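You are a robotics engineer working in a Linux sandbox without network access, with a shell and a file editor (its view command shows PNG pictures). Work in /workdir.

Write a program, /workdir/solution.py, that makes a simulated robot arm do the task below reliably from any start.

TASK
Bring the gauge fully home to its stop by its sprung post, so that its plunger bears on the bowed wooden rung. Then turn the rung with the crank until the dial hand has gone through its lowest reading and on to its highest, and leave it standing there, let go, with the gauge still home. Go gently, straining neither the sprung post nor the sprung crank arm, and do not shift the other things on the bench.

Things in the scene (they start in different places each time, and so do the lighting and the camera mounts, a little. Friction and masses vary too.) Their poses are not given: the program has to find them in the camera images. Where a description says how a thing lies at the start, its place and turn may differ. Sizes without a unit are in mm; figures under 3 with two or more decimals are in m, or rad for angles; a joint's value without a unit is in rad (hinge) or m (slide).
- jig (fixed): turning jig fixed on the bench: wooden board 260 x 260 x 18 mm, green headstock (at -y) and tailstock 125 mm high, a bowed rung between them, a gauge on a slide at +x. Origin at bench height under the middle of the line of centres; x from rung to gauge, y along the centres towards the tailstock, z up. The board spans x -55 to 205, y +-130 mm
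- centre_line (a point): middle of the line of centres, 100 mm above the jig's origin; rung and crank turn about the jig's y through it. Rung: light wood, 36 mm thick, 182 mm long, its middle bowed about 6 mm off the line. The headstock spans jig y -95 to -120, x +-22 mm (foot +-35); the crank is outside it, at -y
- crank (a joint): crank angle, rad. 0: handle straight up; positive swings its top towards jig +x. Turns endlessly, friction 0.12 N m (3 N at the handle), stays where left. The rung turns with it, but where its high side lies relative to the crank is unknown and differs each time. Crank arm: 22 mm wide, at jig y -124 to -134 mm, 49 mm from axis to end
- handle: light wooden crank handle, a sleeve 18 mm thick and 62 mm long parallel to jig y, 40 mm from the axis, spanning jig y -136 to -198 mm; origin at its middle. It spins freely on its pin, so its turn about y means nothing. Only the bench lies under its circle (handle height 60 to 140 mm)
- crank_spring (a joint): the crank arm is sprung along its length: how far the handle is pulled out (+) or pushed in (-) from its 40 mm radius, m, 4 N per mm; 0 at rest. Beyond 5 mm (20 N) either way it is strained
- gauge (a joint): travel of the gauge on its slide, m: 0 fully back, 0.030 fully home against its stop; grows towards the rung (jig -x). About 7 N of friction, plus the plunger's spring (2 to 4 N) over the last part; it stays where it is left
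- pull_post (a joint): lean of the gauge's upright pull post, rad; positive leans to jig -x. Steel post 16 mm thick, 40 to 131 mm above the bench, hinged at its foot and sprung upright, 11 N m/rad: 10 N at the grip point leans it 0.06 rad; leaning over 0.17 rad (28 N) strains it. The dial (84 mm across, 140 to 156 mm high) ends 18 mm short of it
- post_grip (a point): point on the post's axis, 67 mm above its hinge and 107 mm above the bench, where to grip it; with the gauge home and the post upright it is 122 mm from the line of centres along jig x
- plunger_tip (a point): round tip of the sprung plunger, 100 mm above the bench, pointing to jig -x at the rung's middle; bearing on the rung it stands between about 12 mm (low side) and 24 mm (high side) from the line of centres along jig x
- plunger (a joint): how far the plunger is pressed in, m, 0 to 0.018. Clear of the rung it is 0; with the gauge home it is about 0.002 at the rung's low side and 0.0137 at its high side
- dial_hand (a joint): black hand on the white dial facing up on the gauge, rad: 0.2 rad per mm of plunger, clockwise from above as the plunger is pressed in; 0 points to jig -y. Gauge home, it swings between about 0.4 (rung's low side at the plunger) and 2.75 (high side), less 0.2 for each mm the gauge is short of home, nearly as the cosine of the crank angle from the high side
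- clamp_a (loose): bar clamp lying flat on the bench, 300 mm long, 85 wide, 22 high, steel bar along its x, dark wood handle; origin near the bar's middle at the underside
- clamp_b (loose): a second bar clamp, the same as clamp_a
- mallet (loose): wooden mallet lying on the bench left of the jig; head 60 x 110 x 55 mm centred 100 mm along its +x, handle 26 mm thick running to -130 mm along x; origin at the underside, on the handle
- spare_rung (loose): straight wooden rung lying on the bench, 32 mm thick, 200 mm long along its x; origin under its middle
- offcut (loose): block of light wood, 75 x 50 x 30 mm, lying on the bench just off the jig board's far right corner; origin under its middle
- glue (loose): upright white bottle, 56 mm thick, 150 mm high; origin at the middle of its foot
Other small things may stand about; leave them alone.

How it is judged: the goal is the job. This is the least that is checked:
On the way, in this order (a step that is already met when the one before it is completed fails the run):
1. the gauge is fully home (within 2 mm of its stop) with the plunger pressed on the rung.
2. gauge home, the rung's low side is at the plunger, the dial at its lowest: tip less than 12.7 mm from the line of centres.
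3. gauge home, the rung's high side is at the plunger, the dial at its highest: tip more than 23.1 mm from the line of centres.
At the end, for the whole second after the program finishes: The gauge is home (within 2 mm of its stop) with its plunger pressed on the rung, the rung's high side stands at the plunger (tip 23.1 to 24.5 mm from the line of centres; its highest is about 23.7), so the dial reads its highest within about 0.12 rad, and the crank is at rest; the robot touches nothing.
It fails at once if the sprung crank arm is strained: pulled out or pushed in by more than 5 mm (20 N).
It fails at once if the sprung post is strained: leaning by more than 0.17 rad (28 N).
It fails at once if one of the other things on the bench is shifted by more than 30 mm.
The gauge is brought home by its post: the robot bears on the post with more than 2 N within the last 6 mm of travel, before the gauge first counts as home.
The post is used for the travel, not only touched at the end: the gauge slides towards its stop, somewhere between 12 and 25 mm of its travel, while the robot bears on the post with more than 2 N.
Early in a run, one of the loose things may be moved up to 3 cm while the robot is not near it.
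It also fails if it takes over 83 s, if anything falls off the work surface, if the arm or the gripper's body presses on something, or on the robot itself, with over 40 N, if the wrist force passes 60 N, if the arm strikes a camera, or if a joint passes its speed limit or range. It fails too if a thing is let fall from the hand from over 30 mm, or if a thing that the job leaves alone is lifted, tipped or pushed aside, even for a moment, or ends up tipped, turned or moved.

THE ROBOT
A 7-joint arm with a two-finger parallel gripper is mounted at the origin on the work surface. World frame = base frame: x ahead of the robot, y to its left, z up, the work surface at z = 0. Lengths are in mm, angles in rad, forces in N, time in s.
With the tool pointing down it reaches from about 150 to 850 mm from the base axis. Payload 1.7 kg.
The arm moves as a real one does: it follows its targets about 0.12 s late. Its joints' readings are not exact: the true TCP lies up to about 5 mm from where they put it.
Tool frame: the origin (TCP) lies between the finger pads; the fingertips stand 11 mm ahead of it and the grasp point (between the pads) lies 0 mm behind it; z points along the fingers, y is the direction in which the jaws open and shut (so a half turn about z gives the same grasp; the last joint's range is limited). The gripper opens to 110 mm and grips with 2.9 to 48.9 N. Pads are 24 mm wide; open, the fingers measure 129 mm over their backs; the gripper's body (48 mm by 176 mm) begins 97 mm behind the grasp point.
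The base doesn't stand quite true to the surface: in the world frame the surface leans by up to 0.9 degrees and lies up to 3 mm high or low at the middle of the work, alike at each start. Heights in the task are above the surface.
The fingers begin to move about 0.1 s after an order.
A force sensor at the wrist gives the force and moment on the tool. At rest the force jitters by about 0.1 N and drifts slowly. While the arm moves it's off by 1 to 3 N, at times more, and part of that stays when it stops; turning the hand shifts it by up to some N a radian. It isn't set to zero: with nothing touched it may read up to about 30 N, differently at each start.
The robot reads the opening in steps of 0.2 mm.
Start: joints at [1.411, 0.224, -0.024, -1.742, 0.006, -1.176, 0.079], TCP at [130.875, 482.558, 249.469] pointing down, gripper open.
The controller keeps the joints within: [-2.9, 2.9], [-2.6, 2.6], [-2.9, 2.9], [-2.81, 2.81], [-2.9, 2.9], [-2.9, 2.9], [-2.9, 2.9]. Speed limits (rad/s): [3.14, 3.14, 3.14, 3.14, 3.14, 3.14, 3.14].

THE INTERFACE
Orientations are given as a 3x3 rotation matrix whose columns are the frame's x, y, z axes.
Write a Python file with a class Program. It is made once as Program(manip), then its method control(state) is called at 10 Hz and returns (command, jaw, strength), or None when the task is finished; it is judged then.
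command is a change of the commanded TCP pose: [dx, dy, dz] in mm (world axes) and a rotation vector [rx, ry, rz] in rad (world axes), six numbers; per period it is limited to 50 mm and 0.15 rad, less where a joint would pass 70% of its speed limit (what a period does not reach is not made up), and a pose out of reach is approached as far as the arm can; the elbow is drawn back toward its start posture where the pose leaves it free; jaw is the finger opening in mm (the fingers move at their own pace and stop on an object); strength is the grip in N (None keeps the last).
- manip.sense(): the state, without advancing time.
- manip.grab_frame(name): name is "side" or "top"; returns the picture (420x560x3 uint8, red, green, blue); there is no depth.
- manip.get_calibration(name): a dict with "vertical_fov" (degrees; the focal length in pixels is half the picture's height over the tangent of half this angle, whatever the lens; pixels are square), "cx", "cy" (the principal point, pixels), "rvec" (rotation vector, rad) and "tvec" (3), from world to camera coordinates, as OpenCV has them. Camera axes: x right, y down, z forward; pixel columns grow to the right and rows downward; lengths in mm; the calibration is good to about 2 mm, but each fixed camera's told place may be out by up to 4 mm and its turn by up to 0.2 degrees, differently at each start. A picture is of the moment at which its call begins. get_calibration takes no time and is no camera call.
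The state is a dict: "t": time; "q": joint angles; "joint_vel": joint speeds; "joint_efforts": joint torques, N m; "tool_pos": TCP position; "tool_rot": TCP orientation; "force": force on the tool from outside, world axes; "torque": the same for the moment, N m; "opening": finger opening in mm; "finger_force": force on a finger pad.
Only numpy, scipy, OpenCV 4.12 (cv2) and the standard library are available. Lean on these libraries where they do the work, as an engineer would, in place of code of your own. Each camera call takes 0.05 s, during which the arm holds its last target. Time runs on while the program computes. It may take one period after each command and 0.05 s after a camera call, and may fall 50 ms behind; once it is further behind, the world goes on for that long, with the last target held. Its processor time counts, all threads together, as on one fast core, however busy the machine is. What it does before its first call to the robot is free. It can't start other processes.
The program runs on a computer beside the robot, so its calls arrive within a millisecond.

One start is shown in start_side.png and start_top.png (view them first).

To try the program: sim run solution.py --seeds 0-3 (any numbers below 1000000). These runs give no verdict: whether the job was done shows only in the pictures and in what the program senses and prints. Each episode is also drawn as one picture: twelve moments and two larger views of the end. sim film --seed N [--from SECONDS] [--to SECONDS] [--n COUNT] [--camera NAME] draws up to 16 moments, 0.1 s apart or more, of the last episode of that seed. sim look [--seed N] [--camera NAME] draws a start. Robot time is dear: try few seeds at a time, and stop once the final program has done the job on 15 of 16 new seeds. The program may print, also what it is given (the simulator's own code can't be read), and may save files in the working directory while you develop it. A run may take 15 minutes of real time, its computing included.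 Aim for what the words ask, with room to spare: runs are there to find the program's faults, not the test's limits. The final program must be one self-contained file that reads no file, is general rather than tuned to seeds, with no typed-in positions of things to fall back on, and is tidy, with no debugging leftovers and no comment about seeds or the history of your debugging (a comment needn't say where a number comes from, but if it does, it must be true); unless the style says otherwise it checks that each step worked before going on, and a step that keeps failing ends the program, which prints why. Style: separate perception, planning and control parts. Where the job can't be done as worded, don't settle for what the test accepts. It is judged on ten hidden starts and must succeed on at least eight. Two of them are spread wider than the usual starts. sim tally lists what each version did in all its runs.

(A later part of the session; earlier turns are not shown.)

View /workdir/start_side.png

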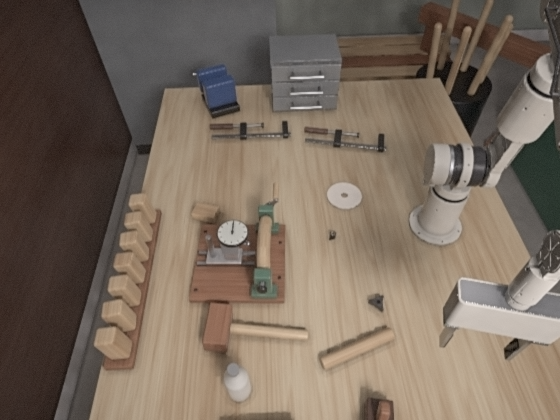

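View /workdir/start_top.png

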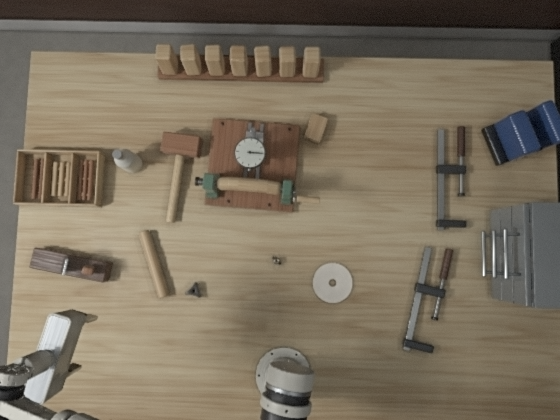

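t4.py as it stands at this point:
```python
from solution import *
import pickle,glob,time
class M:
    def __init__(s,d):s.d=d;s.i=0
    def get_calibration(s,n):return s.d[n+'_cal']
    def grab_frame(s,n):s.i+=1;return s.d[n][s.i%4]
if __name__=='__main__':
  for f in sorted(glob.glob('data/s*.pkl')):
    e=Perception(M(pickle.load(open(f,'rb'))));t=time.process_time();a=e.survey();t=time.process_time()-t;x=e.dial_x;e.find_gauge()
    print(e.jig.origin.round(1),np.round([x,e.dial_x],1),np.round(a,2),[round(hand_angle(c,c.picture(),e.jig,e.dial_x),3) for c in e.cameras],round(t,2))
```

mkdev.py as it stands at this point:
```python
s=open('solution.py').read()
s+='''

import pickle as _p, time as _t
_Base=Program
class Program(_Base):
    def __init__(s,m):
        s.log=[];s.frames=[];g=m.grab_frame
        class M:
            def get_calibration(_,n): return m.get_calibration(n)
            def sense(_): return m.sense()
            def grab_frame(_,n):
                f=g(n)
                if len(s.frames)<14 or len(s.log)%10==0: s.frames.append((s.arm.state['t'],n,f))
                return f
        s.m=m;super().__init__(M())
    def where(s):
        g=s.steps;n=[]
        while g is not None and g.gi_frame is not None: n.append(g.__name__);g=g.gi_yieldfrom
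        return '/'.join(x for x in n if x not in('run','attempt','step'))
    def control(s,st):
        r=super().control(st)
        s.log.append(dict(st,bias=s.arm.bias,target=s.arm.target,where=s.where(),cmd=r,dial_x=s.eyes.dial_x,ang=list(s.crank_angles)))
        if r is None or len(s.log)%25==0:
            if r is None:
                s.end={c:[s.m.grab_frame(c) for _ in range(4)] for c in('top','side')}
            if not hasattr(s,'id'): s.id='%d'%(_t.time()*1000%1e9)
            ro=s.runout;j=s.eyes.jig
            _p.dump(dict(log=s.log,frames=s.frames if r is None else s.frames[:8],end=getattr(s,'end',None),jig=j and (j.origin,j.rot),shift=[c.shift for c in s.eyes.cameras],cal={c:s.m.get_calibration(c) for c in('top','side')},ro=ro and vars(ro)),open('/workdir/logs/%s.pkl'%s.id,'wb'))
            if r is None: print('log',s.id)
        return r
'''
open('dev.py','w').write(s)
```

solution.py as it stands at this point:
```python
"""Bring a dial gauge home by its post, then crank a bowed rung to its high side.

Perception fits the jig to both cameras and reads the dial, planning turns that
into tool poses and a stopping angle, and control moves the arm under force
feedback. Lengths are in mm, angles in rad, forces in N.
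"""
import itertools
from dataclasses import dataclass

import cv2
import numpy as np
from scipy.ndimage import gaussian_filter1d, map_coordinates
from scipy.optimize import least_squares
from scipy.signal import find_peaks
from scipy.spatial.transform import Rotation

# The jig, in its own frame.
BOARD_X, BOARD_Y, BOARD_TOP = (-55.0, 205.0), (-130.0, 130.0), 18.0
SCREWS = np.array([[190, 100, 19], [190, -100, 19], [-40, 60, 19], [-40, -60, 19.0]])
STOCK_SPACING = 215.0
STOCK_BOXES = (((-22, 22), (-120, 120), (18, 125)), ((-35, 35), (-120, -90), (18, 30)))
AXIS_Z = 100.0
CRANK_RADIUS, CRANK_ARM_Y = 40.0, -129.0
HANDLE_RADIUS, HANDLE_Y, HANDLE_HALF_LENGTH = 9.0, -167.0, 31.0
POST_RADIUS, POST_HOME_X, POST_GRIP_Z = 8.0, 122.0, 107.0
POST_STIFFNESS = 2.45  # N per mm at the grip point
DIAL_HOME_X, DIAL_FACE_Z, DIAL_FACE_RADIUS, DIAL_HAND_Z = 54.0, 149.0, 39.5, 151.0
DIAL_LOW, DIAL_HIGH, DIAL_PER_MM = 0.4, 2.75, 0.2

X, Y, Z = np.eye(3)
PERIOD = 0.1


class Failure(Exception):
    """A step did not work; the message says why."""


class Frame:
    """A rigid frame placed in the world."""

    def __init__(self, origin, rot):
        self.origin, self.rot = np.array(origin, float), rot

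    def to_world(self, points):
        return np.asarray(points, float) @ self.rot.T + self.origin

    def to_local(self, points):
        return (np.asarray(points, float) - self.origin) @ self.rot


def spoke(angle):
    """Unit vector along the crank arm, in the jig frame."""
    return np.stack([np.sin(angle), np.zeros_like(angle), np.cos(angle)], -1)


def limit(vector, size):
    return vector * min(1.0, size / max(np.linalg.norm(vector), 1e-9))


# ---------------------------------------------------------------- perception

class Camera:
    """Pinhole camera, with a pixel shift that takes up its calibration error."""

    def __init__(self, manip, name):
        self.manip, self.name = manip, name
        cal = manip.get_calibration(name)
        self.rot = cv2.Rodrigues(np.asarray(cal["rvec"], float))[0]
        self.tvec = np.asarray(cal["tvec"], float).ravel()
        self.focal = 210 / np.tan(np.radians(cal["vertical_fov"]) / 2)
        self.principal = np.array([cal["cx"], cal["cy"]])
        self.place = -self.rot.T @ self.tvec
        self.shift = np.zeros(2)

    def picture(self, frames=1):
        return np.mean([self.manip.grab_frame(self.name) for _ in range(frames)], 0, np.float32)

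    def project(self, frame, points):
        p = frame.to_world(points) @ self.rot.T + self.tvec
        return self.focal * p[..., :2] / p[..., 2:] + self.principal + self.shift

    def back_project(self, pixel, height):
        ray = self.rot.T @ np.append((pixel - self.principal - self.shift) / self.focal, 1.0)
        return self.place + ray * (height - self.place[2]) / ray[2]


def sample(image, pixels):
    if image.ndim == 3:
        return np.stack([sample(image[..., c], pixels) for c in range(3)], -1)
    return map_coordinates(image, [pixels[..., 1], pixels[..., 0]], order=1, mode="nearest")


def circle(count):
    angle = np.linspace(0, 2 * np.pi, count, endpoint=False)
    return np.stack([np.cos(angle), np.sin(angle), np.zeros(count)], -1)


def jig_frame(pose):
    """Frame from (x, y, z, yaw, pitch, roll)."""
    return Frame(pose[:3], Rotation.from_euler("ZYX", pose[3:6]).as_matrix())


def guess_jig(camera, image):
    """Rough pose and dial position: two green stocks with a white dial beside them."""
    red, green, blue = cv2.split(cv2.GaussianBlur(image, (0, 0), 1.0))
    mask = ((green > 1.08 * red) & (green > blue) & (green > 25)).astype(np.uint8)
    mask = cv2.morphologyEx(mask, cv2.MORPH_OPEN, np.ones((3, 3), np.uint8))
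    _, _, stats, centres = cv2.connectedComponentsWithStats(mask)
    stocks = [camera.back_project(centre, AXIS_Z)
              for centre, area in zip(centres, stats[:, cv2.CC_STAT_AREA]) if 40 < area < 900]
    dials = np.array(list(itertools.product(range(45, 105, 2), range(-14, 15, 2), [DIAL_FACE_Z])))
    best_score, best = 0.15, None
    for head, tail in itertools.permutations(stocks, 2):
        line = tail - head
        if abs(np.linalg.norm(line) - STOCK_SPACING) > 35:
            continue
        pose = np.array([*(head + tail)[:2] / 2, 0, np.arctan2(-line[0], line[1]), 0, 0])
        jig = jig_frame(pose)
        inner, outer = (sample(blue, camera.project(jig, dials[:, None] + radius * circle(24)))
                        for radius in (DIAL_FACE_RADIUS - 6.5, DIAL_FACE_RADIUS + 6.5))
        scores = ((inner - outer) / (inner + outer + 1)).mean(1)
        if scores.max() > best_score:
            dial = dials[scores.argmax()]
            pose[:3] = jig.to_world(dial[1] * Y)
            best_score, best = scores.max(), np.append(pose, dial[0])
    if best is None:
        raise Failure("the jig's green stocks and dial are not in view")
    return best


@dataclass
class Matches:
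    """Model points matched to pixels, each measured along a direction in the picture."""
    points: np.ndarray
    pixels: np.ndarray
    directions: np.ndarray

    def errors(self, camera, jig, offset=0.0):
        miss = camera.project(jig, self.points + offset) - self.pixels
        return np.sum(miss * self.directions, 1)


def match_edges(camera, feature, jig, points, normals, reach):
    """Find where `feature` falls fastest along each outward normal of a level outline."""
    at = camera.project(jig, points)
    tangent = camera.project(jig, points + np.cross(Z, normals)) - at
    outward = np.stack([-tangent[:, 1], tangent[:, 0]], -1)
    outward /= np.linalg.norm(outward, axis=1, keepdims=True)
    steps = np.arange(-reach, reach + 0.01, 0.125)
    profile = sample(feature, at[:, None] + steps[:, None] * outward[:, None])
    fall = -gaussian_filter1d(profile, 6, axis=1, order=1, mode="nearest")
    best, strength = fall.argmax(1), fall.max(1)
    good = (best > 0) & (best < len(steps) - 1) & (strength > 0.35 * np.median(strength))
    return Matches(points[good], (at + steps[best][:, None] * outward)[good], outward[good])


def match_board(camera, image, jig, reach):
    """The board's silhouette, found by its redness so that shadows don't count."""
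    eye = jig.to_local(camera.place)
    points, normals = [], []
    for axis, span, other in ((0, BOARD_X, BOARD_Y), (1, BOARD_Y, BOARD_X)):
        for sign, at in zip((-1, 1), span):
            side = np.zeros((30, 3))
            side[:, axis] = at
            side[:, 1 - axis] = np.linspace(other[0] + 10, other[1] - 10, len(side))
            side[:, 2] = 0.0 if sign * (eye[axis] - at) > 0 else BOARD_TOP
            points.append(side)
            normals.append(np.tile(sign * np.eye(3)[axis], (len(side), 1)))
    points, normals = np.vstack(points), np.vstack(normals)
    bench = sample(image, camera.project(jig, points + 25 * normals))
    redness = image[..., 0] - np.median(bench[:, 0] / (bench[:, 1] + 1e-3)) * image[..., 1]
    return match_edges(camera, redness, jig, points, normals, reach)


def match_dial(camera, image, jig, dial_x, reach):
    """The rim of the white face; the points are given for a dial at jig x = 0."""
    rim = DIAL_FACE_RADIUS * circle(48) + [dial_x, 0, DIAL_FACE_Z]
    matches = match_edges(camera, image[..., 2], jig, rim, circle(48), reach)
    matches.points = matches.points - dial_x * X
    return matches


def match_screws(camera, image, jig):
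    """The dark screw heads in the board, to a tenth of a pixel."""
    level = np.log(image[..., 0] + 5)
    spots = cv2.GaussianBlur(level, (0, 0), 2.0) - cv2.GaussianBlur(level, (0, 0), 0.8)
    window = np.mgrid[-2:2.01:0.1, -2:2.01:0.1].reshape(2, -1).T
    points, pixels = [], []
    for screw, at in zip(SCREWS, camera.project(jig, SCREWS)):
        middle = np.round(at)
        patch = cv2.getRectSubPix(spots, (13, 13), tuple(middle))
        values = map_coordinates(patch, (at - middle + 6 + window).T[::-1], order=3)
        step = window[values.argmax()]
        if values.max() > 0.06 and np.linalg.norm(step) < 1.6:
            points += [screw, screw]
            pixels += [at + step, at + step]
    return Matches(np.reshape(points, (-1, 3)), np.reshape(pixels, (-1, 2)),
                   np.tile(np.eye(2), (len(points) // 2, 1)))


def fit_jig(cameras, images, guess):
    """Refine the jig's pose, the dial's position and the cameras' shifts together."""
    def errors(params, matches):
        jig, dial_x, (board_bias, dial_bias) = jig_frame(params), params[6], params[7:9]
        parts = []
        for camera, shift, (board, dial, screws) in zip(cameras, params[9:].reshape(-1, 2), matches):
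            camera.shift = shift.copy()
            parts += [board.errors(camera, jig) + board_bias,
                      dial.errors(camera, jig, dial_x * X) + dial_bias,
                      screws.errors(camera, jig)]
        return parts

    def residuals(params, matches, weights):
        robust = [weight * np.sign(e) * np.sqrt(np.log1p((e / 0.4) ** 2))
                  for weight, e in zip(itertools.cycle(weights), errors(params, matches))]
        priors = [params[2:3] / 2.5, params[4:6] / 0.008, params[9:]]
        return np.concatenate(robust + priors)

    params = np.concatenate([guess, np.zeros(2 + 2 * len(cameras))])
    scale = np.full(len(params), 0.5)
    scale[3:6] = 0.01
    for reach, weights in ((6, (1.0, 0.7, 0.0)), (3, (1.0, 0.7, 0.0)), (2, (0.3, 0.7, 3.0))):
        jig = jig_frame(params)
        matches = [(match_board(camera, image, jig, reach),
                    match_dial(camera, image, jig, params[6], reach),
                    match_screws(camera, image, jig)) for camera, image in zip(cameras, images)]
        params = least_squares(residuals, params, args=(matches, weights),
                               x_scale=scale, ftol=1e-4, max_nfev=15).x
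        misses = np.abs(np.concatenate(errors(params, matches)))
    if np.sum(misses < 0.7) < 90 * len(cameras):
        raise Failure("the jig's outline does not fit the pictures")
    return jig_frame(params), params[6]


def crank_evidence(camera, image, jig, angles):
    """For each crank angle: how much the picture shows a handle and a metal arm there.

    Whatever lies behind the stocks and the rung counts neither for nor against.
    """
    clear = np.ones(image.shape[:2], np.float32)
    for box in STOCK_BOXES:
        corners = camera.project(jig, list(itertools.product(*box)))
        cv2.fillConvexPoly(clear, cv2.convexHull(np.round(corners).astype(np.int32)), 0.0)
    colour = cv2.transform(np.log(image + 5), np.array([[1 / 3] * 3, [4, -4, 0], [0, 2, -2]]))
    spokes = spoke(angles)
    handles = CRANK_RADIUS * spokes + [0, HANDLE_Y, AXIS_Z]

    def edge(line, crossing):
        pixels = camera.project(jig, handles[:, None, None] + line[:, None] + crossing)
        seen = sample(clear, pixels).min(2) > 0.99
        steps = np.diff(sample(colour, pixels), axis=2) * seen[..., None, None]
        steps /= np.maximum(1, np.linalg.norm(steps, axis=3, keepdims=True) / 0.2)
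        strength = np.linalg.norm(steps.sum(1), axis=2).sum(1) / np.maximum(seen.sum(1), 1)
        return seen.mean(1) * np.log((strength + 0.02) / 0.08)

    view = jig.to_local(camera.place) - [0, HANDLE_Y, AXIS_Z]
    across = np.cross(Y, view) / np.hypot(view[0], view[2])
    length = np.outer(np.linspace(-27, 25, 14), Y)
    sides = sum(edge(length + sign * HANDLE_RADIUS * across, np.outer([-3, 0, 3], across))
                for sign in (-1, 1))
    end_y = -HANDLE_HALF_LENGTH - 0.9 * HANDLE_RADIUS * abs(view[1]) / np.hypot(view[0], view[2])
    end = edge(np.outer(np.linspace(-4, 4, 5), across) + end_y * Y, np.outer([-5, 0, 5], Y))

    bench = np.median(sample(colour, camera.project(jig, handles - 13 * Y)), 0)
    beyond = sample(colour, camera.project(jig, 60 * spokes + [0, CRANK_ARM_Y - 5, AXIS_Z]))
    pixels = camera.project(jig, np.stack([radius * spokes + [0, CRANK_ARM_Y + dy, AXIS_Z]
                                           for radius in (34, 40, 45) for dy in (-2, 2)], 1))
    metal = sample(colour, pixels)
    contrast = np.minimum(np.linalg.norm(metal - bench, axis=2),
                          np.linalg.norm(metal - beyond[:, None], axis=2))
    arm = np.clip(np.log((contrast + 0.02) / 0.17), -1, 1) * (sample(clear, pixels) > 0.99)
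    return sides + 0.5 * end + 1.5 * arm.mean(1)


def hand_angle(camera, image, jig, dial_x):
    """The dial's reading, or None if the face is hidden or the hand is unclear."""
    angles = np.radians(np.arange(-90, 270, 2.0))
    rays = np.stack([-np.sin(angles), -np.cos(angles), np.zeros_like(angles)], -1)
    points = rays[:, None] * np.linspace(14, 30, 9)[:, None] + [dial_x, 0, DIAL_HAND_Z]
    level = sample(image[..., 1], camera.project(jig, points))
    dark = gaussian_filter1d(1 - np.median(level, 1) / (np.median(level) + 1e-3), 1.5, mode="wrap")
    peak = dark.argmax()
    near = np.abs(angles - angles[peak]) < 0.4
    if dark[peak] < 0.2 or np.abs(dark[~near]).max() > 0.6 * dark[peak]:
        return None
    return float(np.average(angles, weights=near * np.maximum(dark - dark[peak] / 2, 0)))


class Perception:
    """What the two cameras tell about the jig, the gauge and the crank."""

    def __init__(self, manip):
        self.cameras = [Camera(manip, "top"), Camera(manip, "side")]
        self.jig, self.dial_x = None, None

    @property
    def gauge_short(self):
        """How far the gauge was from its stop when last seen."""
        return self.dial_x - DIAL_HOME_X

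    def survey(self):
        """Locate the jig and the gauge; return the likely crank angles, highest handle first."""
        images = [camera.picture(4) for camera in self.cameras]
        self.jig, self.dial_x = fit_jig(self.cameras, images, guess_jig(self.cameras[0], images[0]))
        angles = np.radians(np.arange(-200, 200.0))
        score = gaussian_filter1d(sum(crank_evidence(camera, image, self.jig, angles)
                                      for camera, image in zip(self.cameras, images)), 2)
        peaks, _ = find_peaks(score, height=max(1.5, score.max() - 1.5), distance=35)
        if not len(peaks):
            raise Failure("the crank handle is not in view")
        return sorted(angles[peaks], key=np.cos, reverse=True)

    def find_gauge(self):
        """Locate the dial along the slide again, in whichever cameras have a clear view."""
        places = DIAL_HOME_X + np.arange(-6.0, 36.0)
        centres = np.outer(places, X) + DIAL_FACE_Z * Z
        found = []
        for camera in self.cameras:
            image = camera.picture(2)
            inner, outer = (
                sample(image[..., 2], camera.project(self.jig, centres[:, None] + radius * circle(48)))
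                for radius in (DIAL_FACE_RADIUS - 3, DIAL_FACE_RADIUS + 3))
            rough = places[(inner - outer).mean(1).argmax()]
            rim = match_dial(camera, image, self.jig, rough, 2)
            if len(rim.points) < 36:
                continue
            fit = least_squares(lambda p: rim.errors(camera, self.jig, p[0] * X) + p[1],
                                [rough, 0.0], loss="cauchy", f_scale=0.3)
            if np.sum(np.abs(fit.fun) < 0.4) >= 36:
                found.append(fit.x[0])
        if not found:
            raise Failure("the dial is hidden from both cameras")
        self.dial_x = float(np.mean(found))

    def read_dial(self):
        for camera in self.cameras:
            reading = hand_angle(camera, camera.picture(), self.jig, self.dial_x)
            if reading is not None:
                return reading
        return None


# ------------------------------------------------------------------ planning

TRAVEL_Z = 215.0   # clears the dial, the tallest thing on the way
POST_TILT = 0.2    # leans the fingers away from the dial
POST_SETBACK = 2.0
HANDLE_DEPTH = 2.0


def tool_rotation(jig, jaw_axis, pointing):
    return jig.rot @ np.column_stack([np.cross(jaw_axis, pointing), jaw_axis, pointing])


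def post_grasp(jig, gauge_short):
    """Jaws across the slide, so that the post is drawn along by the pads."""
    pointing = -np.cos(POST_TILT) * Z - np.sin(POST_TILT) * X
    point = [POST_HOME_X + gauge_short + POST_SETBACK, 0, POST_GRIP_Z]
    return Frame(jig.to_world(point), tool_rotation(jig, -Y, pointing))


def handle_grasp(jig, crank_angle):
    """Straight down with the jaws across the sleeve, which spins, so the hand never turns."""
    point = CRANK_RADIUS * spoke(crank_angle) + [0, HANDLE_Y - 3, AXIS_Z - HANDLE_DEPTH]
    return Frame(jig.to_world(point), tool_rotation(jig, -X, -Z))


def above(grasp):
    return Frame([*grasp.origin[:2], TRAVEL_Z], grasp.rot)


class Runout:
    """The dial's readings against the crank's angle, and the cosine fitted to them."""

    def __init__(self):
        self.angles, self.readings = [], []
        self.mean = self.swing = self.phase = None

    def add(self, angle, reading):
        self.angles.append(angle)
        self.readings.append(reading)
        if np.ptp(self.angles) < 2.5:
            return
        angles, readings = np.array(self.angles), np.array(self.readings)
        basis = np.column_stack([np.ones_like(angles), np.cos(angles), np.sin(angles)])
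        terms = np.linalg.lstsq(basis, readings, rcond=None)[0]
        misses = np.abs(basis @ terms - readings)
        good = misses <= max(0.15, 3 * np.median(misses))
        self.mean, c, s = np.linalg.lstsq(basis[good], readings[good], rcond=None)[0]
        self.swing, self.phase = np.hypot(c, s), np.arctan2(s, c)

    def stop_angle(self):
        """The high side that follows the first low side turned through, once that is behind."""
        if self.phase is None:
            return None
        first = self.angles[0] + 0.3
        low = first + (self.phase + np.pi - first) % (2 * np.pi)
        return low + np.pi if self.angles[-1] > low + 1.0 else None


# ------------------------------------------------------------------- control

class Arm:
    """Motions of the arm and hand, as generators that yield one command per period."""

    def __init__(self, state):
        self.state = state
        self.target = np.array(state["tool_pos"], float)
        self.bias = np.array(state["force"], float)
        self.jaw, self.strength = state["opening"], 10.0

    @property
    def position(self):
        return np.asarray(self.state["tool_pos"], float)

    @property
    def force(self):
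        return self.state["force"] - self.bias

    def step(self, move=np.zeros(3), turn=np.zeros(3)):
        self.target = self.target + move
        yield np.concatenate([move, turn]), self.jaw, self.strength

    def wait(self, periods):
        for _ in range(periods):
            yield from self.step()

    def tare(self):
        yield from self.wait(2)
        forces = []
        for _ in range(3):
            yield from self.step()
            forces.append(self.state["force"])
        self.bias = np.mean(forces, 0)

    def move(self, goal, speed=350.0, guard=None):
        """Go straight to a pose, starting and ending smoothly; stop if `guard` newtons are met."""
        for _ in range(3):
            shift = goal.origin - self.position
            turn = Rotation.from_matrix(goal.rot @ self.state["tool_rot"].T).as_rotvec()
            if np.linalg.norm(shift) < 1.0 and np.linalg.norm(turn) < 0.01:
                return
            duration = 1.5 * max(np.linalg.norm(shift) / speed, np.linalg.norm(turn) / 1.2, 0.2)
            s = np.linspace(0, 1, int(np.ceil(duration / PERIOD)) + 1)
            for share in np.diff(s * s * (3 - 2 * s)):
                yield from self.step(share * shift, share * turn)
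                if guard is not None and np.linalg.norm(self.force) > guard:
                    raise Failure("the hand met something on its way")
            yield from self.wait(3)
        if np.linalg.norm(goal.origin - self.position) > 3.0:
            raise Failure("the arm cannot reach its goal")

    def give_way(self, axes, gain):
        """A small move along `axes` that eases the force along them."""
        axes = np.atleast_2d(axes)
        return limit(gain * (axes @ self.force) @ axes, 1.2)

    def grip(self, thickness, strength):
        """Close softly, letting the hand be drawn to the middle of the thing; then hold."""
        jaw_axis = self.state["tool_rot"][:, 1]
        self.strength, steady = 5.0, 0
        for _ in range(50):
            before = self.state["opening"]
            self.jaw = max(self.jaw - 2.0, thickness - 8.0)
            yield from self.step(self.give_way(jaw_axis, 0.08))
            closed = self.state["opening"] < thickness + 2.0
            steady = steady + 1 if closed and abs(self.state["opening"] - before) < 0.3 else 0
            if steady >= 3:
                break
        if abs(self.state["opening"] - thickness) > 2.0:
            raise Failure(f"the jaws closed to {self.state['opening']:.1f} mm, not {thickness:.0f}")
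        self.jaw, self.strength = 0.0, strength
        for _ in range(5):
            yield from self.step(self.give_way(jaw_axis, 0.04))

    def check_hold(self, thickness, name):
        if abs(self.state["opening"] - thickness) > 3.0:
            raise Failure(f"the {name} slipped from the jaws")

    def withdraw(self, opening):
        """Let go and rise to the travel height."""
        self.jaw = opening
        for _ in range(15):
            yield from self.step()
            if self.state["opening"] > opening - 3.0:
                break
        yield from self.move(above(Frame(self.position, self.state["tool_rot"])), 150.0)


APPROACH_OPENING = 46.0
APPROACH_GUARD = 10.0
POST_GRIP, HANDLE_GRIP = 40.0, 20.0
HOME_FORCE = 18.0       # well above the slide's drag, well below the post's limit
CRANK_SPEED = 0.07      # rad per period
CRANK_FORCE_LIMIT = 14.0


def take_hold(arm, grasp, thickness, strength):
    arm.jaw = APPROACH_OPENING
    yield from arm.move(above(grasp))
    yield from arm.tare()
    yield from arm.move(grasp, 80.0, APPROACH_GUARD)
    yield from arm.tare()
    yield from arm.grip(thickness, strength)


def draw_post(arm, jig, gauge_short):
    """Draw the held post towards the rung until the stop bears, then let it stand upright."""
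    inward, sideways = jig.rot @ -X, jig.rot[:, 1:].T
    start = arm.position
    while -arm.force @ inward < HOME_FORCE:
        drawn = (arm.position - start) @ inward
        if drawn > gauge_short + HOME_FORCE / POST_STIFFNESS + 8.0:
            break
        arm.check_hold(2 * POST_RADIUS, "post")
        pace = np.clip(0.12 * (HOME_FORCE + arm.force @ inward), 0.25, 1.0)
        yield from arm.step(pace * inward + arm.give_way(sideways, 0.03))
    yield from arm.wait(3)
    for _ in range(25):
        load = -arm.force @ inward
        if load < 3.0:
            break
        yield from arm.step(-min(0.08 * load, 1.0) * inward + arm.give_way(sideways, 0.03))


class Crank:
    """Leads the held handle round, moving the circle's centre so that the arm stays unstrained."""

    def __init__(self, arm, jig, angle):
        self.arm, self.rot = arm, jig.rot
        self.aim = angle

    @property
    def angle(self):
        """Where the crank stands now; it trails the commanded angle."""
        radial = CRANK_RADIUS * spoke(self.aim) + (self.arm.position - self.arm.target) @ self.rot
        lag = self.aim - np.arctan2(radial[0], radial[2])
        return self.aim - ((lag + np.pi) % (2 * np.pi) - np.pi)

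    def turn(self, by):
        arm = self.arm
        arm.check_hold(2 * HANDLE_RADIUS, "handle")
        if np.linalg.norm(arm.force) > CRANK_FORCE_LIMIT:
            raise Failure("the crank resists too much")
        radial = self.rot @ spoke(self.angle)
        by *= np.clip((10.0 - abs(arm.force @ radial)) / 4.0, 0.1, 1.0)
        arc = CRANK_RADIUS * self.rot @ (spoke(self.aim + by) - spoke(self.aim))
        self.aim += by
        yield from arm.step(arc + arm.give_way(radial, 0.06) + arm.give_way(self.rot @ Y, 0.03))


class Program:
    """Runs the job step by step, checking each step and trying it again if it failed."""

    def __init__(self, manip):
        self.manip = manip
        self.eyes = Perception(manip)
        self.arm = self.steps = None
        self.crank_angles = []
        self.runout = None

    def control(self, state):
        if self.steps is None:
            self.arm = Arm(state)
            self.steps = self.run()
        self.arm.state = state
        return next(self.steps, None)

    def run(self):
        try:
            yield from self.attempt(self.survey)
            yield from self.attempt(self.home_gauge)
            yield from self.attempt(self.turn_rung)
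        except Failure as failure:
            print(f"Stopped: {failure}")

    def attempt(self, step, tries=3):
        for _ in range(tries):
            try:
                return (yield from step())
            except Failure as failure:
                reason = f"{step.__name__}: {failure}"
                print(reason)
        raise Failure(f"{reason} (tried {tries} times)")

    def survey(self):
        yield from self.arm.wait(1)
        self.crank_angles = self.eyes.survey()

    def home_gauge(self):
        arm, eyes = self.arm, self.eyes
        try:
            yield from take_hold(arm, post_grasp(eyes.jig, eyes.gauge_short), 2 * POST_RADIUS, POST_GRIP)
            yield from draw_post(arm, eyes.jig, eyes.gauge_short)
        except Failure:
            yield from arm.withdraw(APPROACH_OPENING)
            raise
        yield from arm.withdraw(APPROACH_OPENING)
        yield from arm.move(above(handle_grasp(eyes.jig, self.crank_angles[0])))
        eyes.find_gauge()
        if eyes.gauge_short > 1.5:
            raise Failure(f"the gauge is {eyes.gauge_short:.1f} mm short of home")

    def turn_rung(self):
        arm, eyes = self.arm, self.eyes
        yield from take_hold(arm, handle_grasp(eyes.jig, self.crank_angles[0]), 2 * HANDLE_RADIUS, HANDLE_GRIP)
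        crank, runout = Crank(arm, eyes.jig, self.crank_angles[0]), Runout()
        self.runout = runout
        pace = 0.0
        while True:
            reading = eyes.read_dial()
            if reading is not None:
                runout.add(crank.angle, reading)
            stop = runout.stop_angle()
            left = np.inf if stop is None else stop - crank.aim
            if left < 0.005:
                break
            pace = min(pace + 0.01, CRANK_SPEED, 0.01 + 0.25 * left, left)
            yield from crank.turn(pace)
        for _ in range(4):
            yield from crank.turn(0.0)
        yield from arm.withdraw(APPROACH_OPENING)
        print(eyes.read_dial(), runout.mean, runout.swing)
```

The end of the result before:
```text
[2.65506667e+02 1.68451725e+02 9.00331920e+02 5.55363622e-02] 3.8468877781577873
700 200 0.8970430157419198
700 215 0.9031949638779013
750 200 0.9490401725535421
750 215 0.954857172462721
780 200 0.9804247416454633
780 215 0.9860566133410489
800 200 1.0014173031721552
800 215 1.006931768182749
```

```bash
cd /workdir; python3 - <<'E'
s=open('solution.py').read()
def rep(a,b):
    global s
    assert s.count(a)==1,a
    s=s.replace(a,b)
rep("DIAL_LOW, DIAL_HIGH, DIAL_PER_MM = 0.4, 2.75, 0.2","DIAL_RANGE = 2.35  # from the rung's low side to its high side")
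rep('''        """Locate the jig and the gauge; return the likely crank angles, highest handle first."""''',
'''        """Locate the jig and the gauge; return the likely crank angles, highest handle first.

        From above, a raised and a lowered handle look alike. A grasp aimed too high
        closes harmlessly on air, so in doubt that one is tried first.
        """''')
rep('''        angles = np.radians(np.arange(-200, 200.0))''','''        angles = np.radians(np.arange(-190, 190.0))''')
rep('''        for camera in self.cameras:
            reading = hand_angle(camera, camera.picture(), self.jig, self.dial_x)
            if reading is not None:
                return reading
        return None
''','''        """The dial's reading or None; a camera whose view is blocked gives way to the other."""
        for _ in self.cameras:
            camera = self.readers[0]
            reading = hand_angle(camera, camera.picture(), self.jig, self.dial_x)
            if reading is not None:
                return reading
            self.readers.reverse()
        return None
''')
rep('''        self.jig, self.dial_x = None, None''','''        self.readers = list(self.cameras)
        self.jig, self.dial_x = None, None''')
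rep('''TRAVEL_Z = 215.0   # clears the dial, the tallest thing on the way
POST_TILT = 0.2    # leans the fingers away from the dial
POST_SETBACK = 2.0
HANDLE_DEPTH = 2.0
''','''TRAVEL_Z = 205.0     # the fingertips clear the dial, the tallest thing on the way
CREEP_HEIGHT = 42.0  # the last of the way down to a grasp is taken slowly
POST_SETBACK = 2.0   # keeps the pads a little further from the dial
HANDLE_OFFSET = np.array([0, -3.0, -2.0])  # away from the crank arm, and deep in the jaws
''')
rep('''    """Jaws across the slide, so that the post is drawn along by the pads."""
    pointing = -np.cos(POST_TILT) * Z - np.sin(POST_TILT) * X
    point = [POST_HOME_X + gauge_short + POST_SETBACK, 0, POST_GRIP_Z]
    return Frame(jig.to_world(point), tool_rotation(jig, -Y, pointing))
''','''    """Jaws across the slide, the fingers leaning away from the dial as far as reach allows."""
    point = jig.to_world([POST_HOME_X + gauge_short + POST_SETBACK, 0, POST_GRIP_Z])
    tilt = np.interp(np.hypot(*point[:2]), [700, 790], [0.2, 0.0])
    return Frame(point, tool_rotation(jig, -Y, -np.cos(tilt) * Z - np.sin(tilt) * X))
''')
rep("[0, HANDLE_Y - 3, AXIS_Z - HANDLE_DEPTH]","[0, HANDLE_Y, AXIS_Z] + HANDLE_OFFSET")
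rep('''def above(grasp):
    return Frame([*grasp.origin[:2], TRAVEL_Z], grasp.rot)
''','''def above(pose, height=TRAVEL_Z):
    return Frame([*pose.origin[:2], height], pose.rot)
''')
rep('''        self.mean = self.swing = self.phase = None
''','''        self.phase = None
''')
rep('''        self.mean, c, s = np.linalg.lstsq(basis[good], readings[good], rcond=None)[0]
        self.swing, self.phase = np.hypot(c, s), np.arctan2(s, c)
''','''        _, c, s = np.linalg.lstsq(basis[good], readings[good], rcond=None)[0]
        self.phase = np.arctan2(s, c) if np.hypot(c, s) > DIAL_RANGE / 4 else None
''')
rep('''> low + 1.0 else None
''','''> low + 1.0 else None

    def is_highest(self, reading):
        """Whether a reading tops those seen and lies the dial's full range above the lowest."""
        lowest, highest = np.percentile(self.readings, [3, 97])
        return reading > max(highest - 0.08, lowest + DIAL_RANGE - 0.12)
''')
s=s[:s.index("# ------------------------------------------------------------------- control")]+'''# ------------------------------------------------------------------- control

APPROACH_OPENING = 54.0
APPROACH_GUARD = 8.0
POST_GRIP, HANDLE_GRIP = 40.0, 20.0
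HOME_FORCE = 18.0     # well above the slide's drag, well below what strains the post
HOME_TOLERANCE = 1.2
CRANK_PACE = 0.075    # rad per period
CRANK_FORCE_LIMIT = 14.0
TRIES = 3


class Arm:
    """Motions of the arm and hand, as generators that yield one command per period."""

    def __init__(self, state):
        self.state = state
        self.target = self.position
        self.bias = np.array(state["force"], float)
        self.jaw, self.strength = APPROACH_OPENING, 10.0

    @property
    def position(self):
        return np.array(self.state["tool_pos"], float)

    @property
    def force(self):
        return self.state["force"] - self.bias

    def step(self, shift=(0.0, 0.0, 0.0), turn=(0.0, 0.0, 0.0)):
        self.target = self.target + shift
        yield np.concatenate([shift, turn]), self.jaw, self.strength

    def wait(self, periods):
        for _ in range(periods):
            yield from self.step()

    def tare(self):
        forces = []
        for _ in range(3):
            yield from self.step()
            forces.append(self.state["force"])
        self.bias = np.mean(forces, 0)

    def move(self, goal, speed=350.0, guard=np.inf):
        """Go straight to a pose, starting and ending smoothly; give up on meeting `guard` N."""
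        for _ in range(3):
            shift = goal.origin - self.position
            turn = Rotation.from_matrix(goal.rot @ self.state["tool_rot"].T).as_rotvec()
            if np.linalg.norm(shift) < 2.0 and np.linalg.norm(turn) < 0.015:
                return
            duration = 1.5 * max(np.linalg.norm(shift) / speed, np.linalg.norm(turn) / 1.2, 0.2)
            s = np.linspace(0, 1, int(np.ceil(duration / PERIOD)) + 1)
            for share in np.append(np.diff(s * s * (3 - 2 * s)), np.zeros(3)):
                yield from self.step(share * shift, share * turn)
                if np.linalg.norm(self.force) > guard:
                    yield from self.step(self.position - self.target)
                    raise Failure("the hand met something on its way")
        if np.linalg.norm(goal.origin - self.position) > 4.0:
            raise Failure("the arm cannot reach its goal")

    def give_way(self, axes, gain):
        """A small shift along `axes` that eases the force along them; gain in mm per N."""
        axes = np.atleast_2d(axes)
        return limit(gain * (axes @ self.force) @ axes, 1.2)

    def grip(self, thickness, strength):
        """Close softly, letting the hand be drawn to the middle of the thing; then hold."""
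        jaw_axis = self.state["tool_rot"][:, 1]
        self.strength, steady = 5.0, 0
        for _ in range(50):
            before = self.state["opening"]
            self.jaw = max(self.jaw - 2.5, thickness - 8.0)
            yield from self.step(self.give_way(jaw_axis, 0.1))
            closed = self.state["opening"] < thickness + 2.0
            steady = steady + 1 if closed and abs(self.state["opening"] - before) < 0.3 else 0
            if steady >= 3:
                break
        if abs(self.state["opening"] - thickness) > 2.0:
            raise Failure(f"the jaws closed to {self.state['opening']:.1f} mm, not {thickness:.0f}")
        self.jaw, self.strength = 0.0, strength
        for _ in range(5):
            yield from self.step(self.give_way(jaw_axis, 0.08))

    def take_hold(self, grasp, thickness, strength):
        yield from self.move(above(grasp))
        yield from self.tare()
        yield from self.move(above(grasp, grasp.origin[2] + CREEP_HEIGHT), 90.0, APPROACH_GUARD)
        yield from self.move(grasp, 30.0, APPROACH_GUARD)
        yield from self.tare()
        yield from self.grip(thickness, strength)

    def check_hold(self, thickness, name):
        if abs(self.state["opening"] - thickness) > 3.0:
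            raise Failure(f"the {name} slipped from the jaws")

    def withdraw(self):
        """Let go and rise to the travel height."""
        self.jaw = APPROACH_OPENING
        for _ in range(15):
            yield from self.step()
            if self.state["opening"] > APPROACH_OPENING - 3.0:
                break
        yield from self.move(above(Frame(self.position, self.state["tool_rot"])), 150.0)


def draw_post(arm, jig, gauge_short):
    """Draw the held post towards the rung until the stop bears, then let it stand upright."""
    inward, sideways = jig.rot @ -X, jig.rot[:, 1:].T
    furthest = arm.position @ inward + gauge_short + HOME_FORCE / POST_STIFFNESS + 3.0
    for _ in range(120):
        arm.check_hold(2 * POST_RADIUS, "post")
        spare = HOME_FORCE + arm.force @ inward
        if spare <= 0 or arm.position @ inward > furthest:
            break
        yield from arm.step(np.clip(0.12 * spare, 0.3, 1.0) * inward + arm.give_way(sideways, 0.04))
    yield from arm.wait(3)
    for _ in range(25):
        load = -arm.force @ inward
        if load < 4.0:
            break
        yield from arm.step(-min(0.1 * load, 1.0) * inward + arm.give_way(sideways, 0.04))


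class Crank:
    """Leads the held handle round, shifting the circle so that the crank arm stays unstrained."""

    def __init__(self, arm, jig, angle):
        self.arm, self.rot = arm, jig.rot
        self.aim = angle

    @property
    def angle(self):
        """Where the crank stands now; it trails the angle aimed at."""
        lag = (self.arm.target - self.arm.position) @ self.rot
        return self.aim - np.arctan2(lag @ spoke(self.aim + np.pi / 2),
                                     CRANK_RADIUS - lag @ spoke(self.aim))

    def turn(self, by):
        """Turn for one period, more slowly while the crank arm's spring is loaded."""
        arm = self.arm
        arm.check_hold(2 * HANDLE_RADIUS, "handle")
        if np.linalg.norm(arm.force) > CRANK_FORCE_LIMIT:
            raise Failure("the crank resists too much")
        radial = self.rot @ spoke(self.angle)
        by *= np.clip((10.0 - abs(arm.force @ radial)) / 4.0, 0.1, 1.0)
        arc = CRANK_RADIUS * self.rot @ (spoke(self.aim + by) - spoke(self.aim))
        self.aim += by
        yield from arm.step(arc + arm.give_way(radial, 0.1) + arm.give_way(self.rot @ Y, 0.04))


def turn_to_high_side(crank, runout, read_dial):
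    """Turn on, watching the dial, through the low side and up to the high side."""
    give_up, pace = crank.aim + 4 * np.pi, 0.0
    while crank.aim < give_up:
        reading = read_dial()
        if reading is not None:
            runout.add(crank.angle, reading)
        stop = runout.stop_angle()
        left = np.inf if stop is None else stop - crank.aim
        if left < 0.005:
            for _ in range(4):
                yield from crank.turn(0.0)
            return
        pace = min(pace + 0.01, CRANK_PACE, 0.01 + 0.25 * left, left)
        yield from crank.turn(pace)
    raise Failure("the dial was not seen to follow the crank")


class Program:
    """Runs the job step by step, checking each step and trying it again if it failed."""

    def __init__(self, manip):
        self.eyes = Perception(manip)
        self.arm = self.steps = self.runout = None
        self.crank_angles = []

    def control(self, state):
        if self.steps is None:
            self.arm, self.steps = Arm(state), self.run()
        self.arm.state = state
        return next(self.steps, None)

    def run(self):
        try:
            yield from self.attempt(self.survey)
            for _ in range(2):
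                yield from self.attempt(self.home_gauge)
                yield from self.attempt(self.turn_rung)
                if self.eyes.gauge_short < HOME_TOLERANCE:
                    print("Done: the gauge is home and the dial stands at its highest.")
                    return
            raise Failure("the gauge does not stay home")
        except Failure as failure:
            print(f"Stopped: {failure}")

    def attempt(self, step):
        for _ in range(TRIES):
            try:
                yield from step()
                return
            except Failure as failure:
                print(f"{step.__name__} failed: {failure}")
            if self.crank_angles:
                yield from self.stand_back()
        raise Failure(f"{step.__name__} failed {TRIES} times")

    def stand_back(self):
        """Let go, wait above the crank, where the dial is in view, and look at the gauge."""
        yield from self.arm.withdraw()
        yield from self.arm.move(above(handle_grasp(self.eyes.jig, self.crank_angles[0])))
        self.eyes.find_gauge()

    def survey(self):
        yield from self.arm.wait(1)
        self.crank_angles = self.eyes.survey()

    def home_gauge(self):
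        arm, eyes = self.arm, self.eyes
        yield from arm.take_hold(post_grasp(eyes.jig, eyes.gauge_short), 2 * POST_RADIUS, POST_GRIP)
        yield from draw_post(arm, eyes.jig, eyes.gauge_short)
        yield from self.stand_back()
        if eyes.gauge_short >= HOME_TOLERANCE:
            raise Failure(f"the gauge is {eyes.gauge_short:.1f} mm short of home")

    def turn_rung(self):
        arm, eyes, angle = self.arm, self.eyes, self.crank_angles[0]
        # Should this grasp miss, the next try takes the next likely angle.
        self.crank_angles = self.crank_angles[1:] + [angle]
        yield from arm.take_hold(handle_grasp(eyes.jig, angle), 2 * HANDLE_RADIUS, HANDLE_GRIP)
        crank, self.runout = Crank(arm, eyes.jig, angle), Runout()
        try:
            yield from turn_to_high_side(crank, self.runout, eyes.read_dial)
        finally:
            self.crank_angles = [crank.angle]
        yield from self.stand_back()
        reading = eyes.read_dial()
        if reading is None or not self.runout.is_highest(reading):
            raise Failure("the dial is not seen at its highest after letting go")
'''
open('solution.py','w').write(s)
E
cat > summ.py <<'E'
import pickle,sys,glob,numpy as np
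from solution import *
from t4 import M
np.set_printoptions(precision=2,suppress=True,linewidth=220)
for i in sys.argv[1:]:
    d=pickle.load(open('logs/%s.pkl'%i,'rb'));o,R=d['jig'];L=d['log'];jig=Frame(o,R)
    def sel(w): return [l for l in L if w in l['where']]
    def F(S): return np.array([(l['force']-l['bias'])@R for l in S])
    def P(S): return np.array([(l['tool_pos']-o)@R for l in S])
    dp=sel('draw_post');tr=sel('high_side');r=d['ro'];a=np.array(r['angles']);y=np.array(r['readings'])
    p=P(tr);A=np.c_[2*p[:,0],2*p[:,2],np.ones(len(p))];c=np.linalg.lstsq(A,p[:,0]**2+p[:,2]**2,rcond=None)[0]
    u=p[:,[0,2]]-c[:2];u/=np.linalg.norm(u,axis=1)[:,None];fr=(F(tr)[:,[0,2]]*u).sum(1)
    m=M({**d['end'],**{k+'_cal':v for k,v in d['cal'].items()}});e=Perception(m);e.jig=jig;e.dial_x=L[-1]['dial_x']
    for cam,sh in zip(e.cameras,d['shift']):cam.shift=sh
    fin=[hand_angle(cam,cam.picture(4),jig,e.dial_x) for cam in e.cameras]
    an=np.radians(np.arange(-190,190.))
    dx=[];[dx.append(round(l['dial_x'],1)) for l in L if l['dial_x'] and round(l['dial_x'],1) not in dx[-1:]]
    ap=sel('take_hold/move');ap=[l for l in ap if l['tool_pos'][2]<195]
    print(i,'T %.1f'%L[-1]['t'],'jig',o.round(),'yaw %.0f'%np.degrees(np.arctan2(R[1,0],R[0,0])),'dial_x',np.array(dx),'crank0',np.array(L[5]['ang']))
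    print('   post y %.1f drag %.1f peak %.1f side %.1f | approach %.1f gripF %.1f | centre err'%(P(dp)[0,1],np.median(F(dp)[8:20,0]),F(dp)[:,0].max(),abs(F(dp)[:,1:]).max(),np.linalg.norm(F(ap),axis=1).max(),np.linalg.norm(F([l for l in sel('grip') if 'rung' in l['where']]),axis=1).max()),c[:2]-[0,98],'radial %.1f total %.1f'%(abs(fr).max(),np.linalg.norm(F(tr),axis=1).max()))
    w=lambda x:(x+np.pi)%(2*np.pi)-np.pi
    print('   dial start %.2f min %.2f max %.2f final'%(y[0],y.min(),y.max()),[f and round(f,2) for f in fin],'start-from-high %.2f end-from-high %.2f sweep %.1f n %d/%d'%(w(a[0]-r['phase']),w(L[-1]['ang'][0]-r['phase']),np.ptp(a),len(a),len(tr)-3),'cams',''.join(n[0] for t,n,f in d['frames'][14:]))
E
cat > go.sh <<'E'
python3 mkdev.py; sim run dev.py --seeds $1 | tee out.txt; OMP_NUM_THREADS=1 python3 summ.py $(awk '$1=="log"{print $2}' out.txt)
E
time sh go.sh 1,7,8,12
```

```text
seed 1: ran (58.86 s, 0.06 s of it while the program computed)
  peaks (forces smoothed over 0.04 s; joint_speed as a share of its limit): {'wrist_N': 18.58, 'joint_speed': 0.26}
  printed:
    home_gauge failed: the gauge is 1.5 mm short of home
    home_gauge failed: the gauge is 1.4 mm short of home
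    home_gauge failed: the gauge is 1.5 mm short of home
    Stopped: home_gauge failed 3 times
    log 217852264
seed 7: ran (45.47 s, 0.07 s of it while the program computed)
  peaks (forces smoothed over 0.04 s; joint_speed as a share of its limit): {'wrist_N': 18.5, 'joint_speed': 0.27}
  printed:
    Done: the gauge is home and the dial stands at its highest.
    log 217853122
seed 8: ran (43.58 s, 0.07 s of it while the program computed)
  peaks (forces smoothed over 0.04 s; joint_speed as a share of its limit): {'wrist_N': 18.13, 'joint_speed': 0.28}
  printed:
    Done: the gauge is home and the dial stands at its highest.
    log 217859413
seed 12: ran (46.7 s, 0.05 s of it while the program computed)
  peaks (forces smoothed over 0.04 s; joint_speed as a share of its limit): {'wrist_N': 18.41, 'joint_speed': 0.28}
  printed:
    Done: the gauge is home and the dial stands at its highest.
    log 217854355
seed 1 drawn, picture: /workdir/pics/film_21_1.png
seed 7 drawn, picture: /workdir/pics/film_21_7.png
seed 8 drawn, picture: /workdir/pics/film_21_8.png
seed 12 drawn, picture: /workdir/pics/film_21_12.png
4 run
Traceback (most recent call last):
  File "/workdir/summ.py", line 10, in <module>
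    dp=sel('draw_post');tr=sel('high_side');r=d['ro'];a=np.array(r['angles']);y=np.array(r['readings'])
                                                                 ~^^^^^^^^^^
TypeError: 'NoneType' object is not subscriptable

real	3m50.539s
user	0m1.704s
sys	0m0.382s
```

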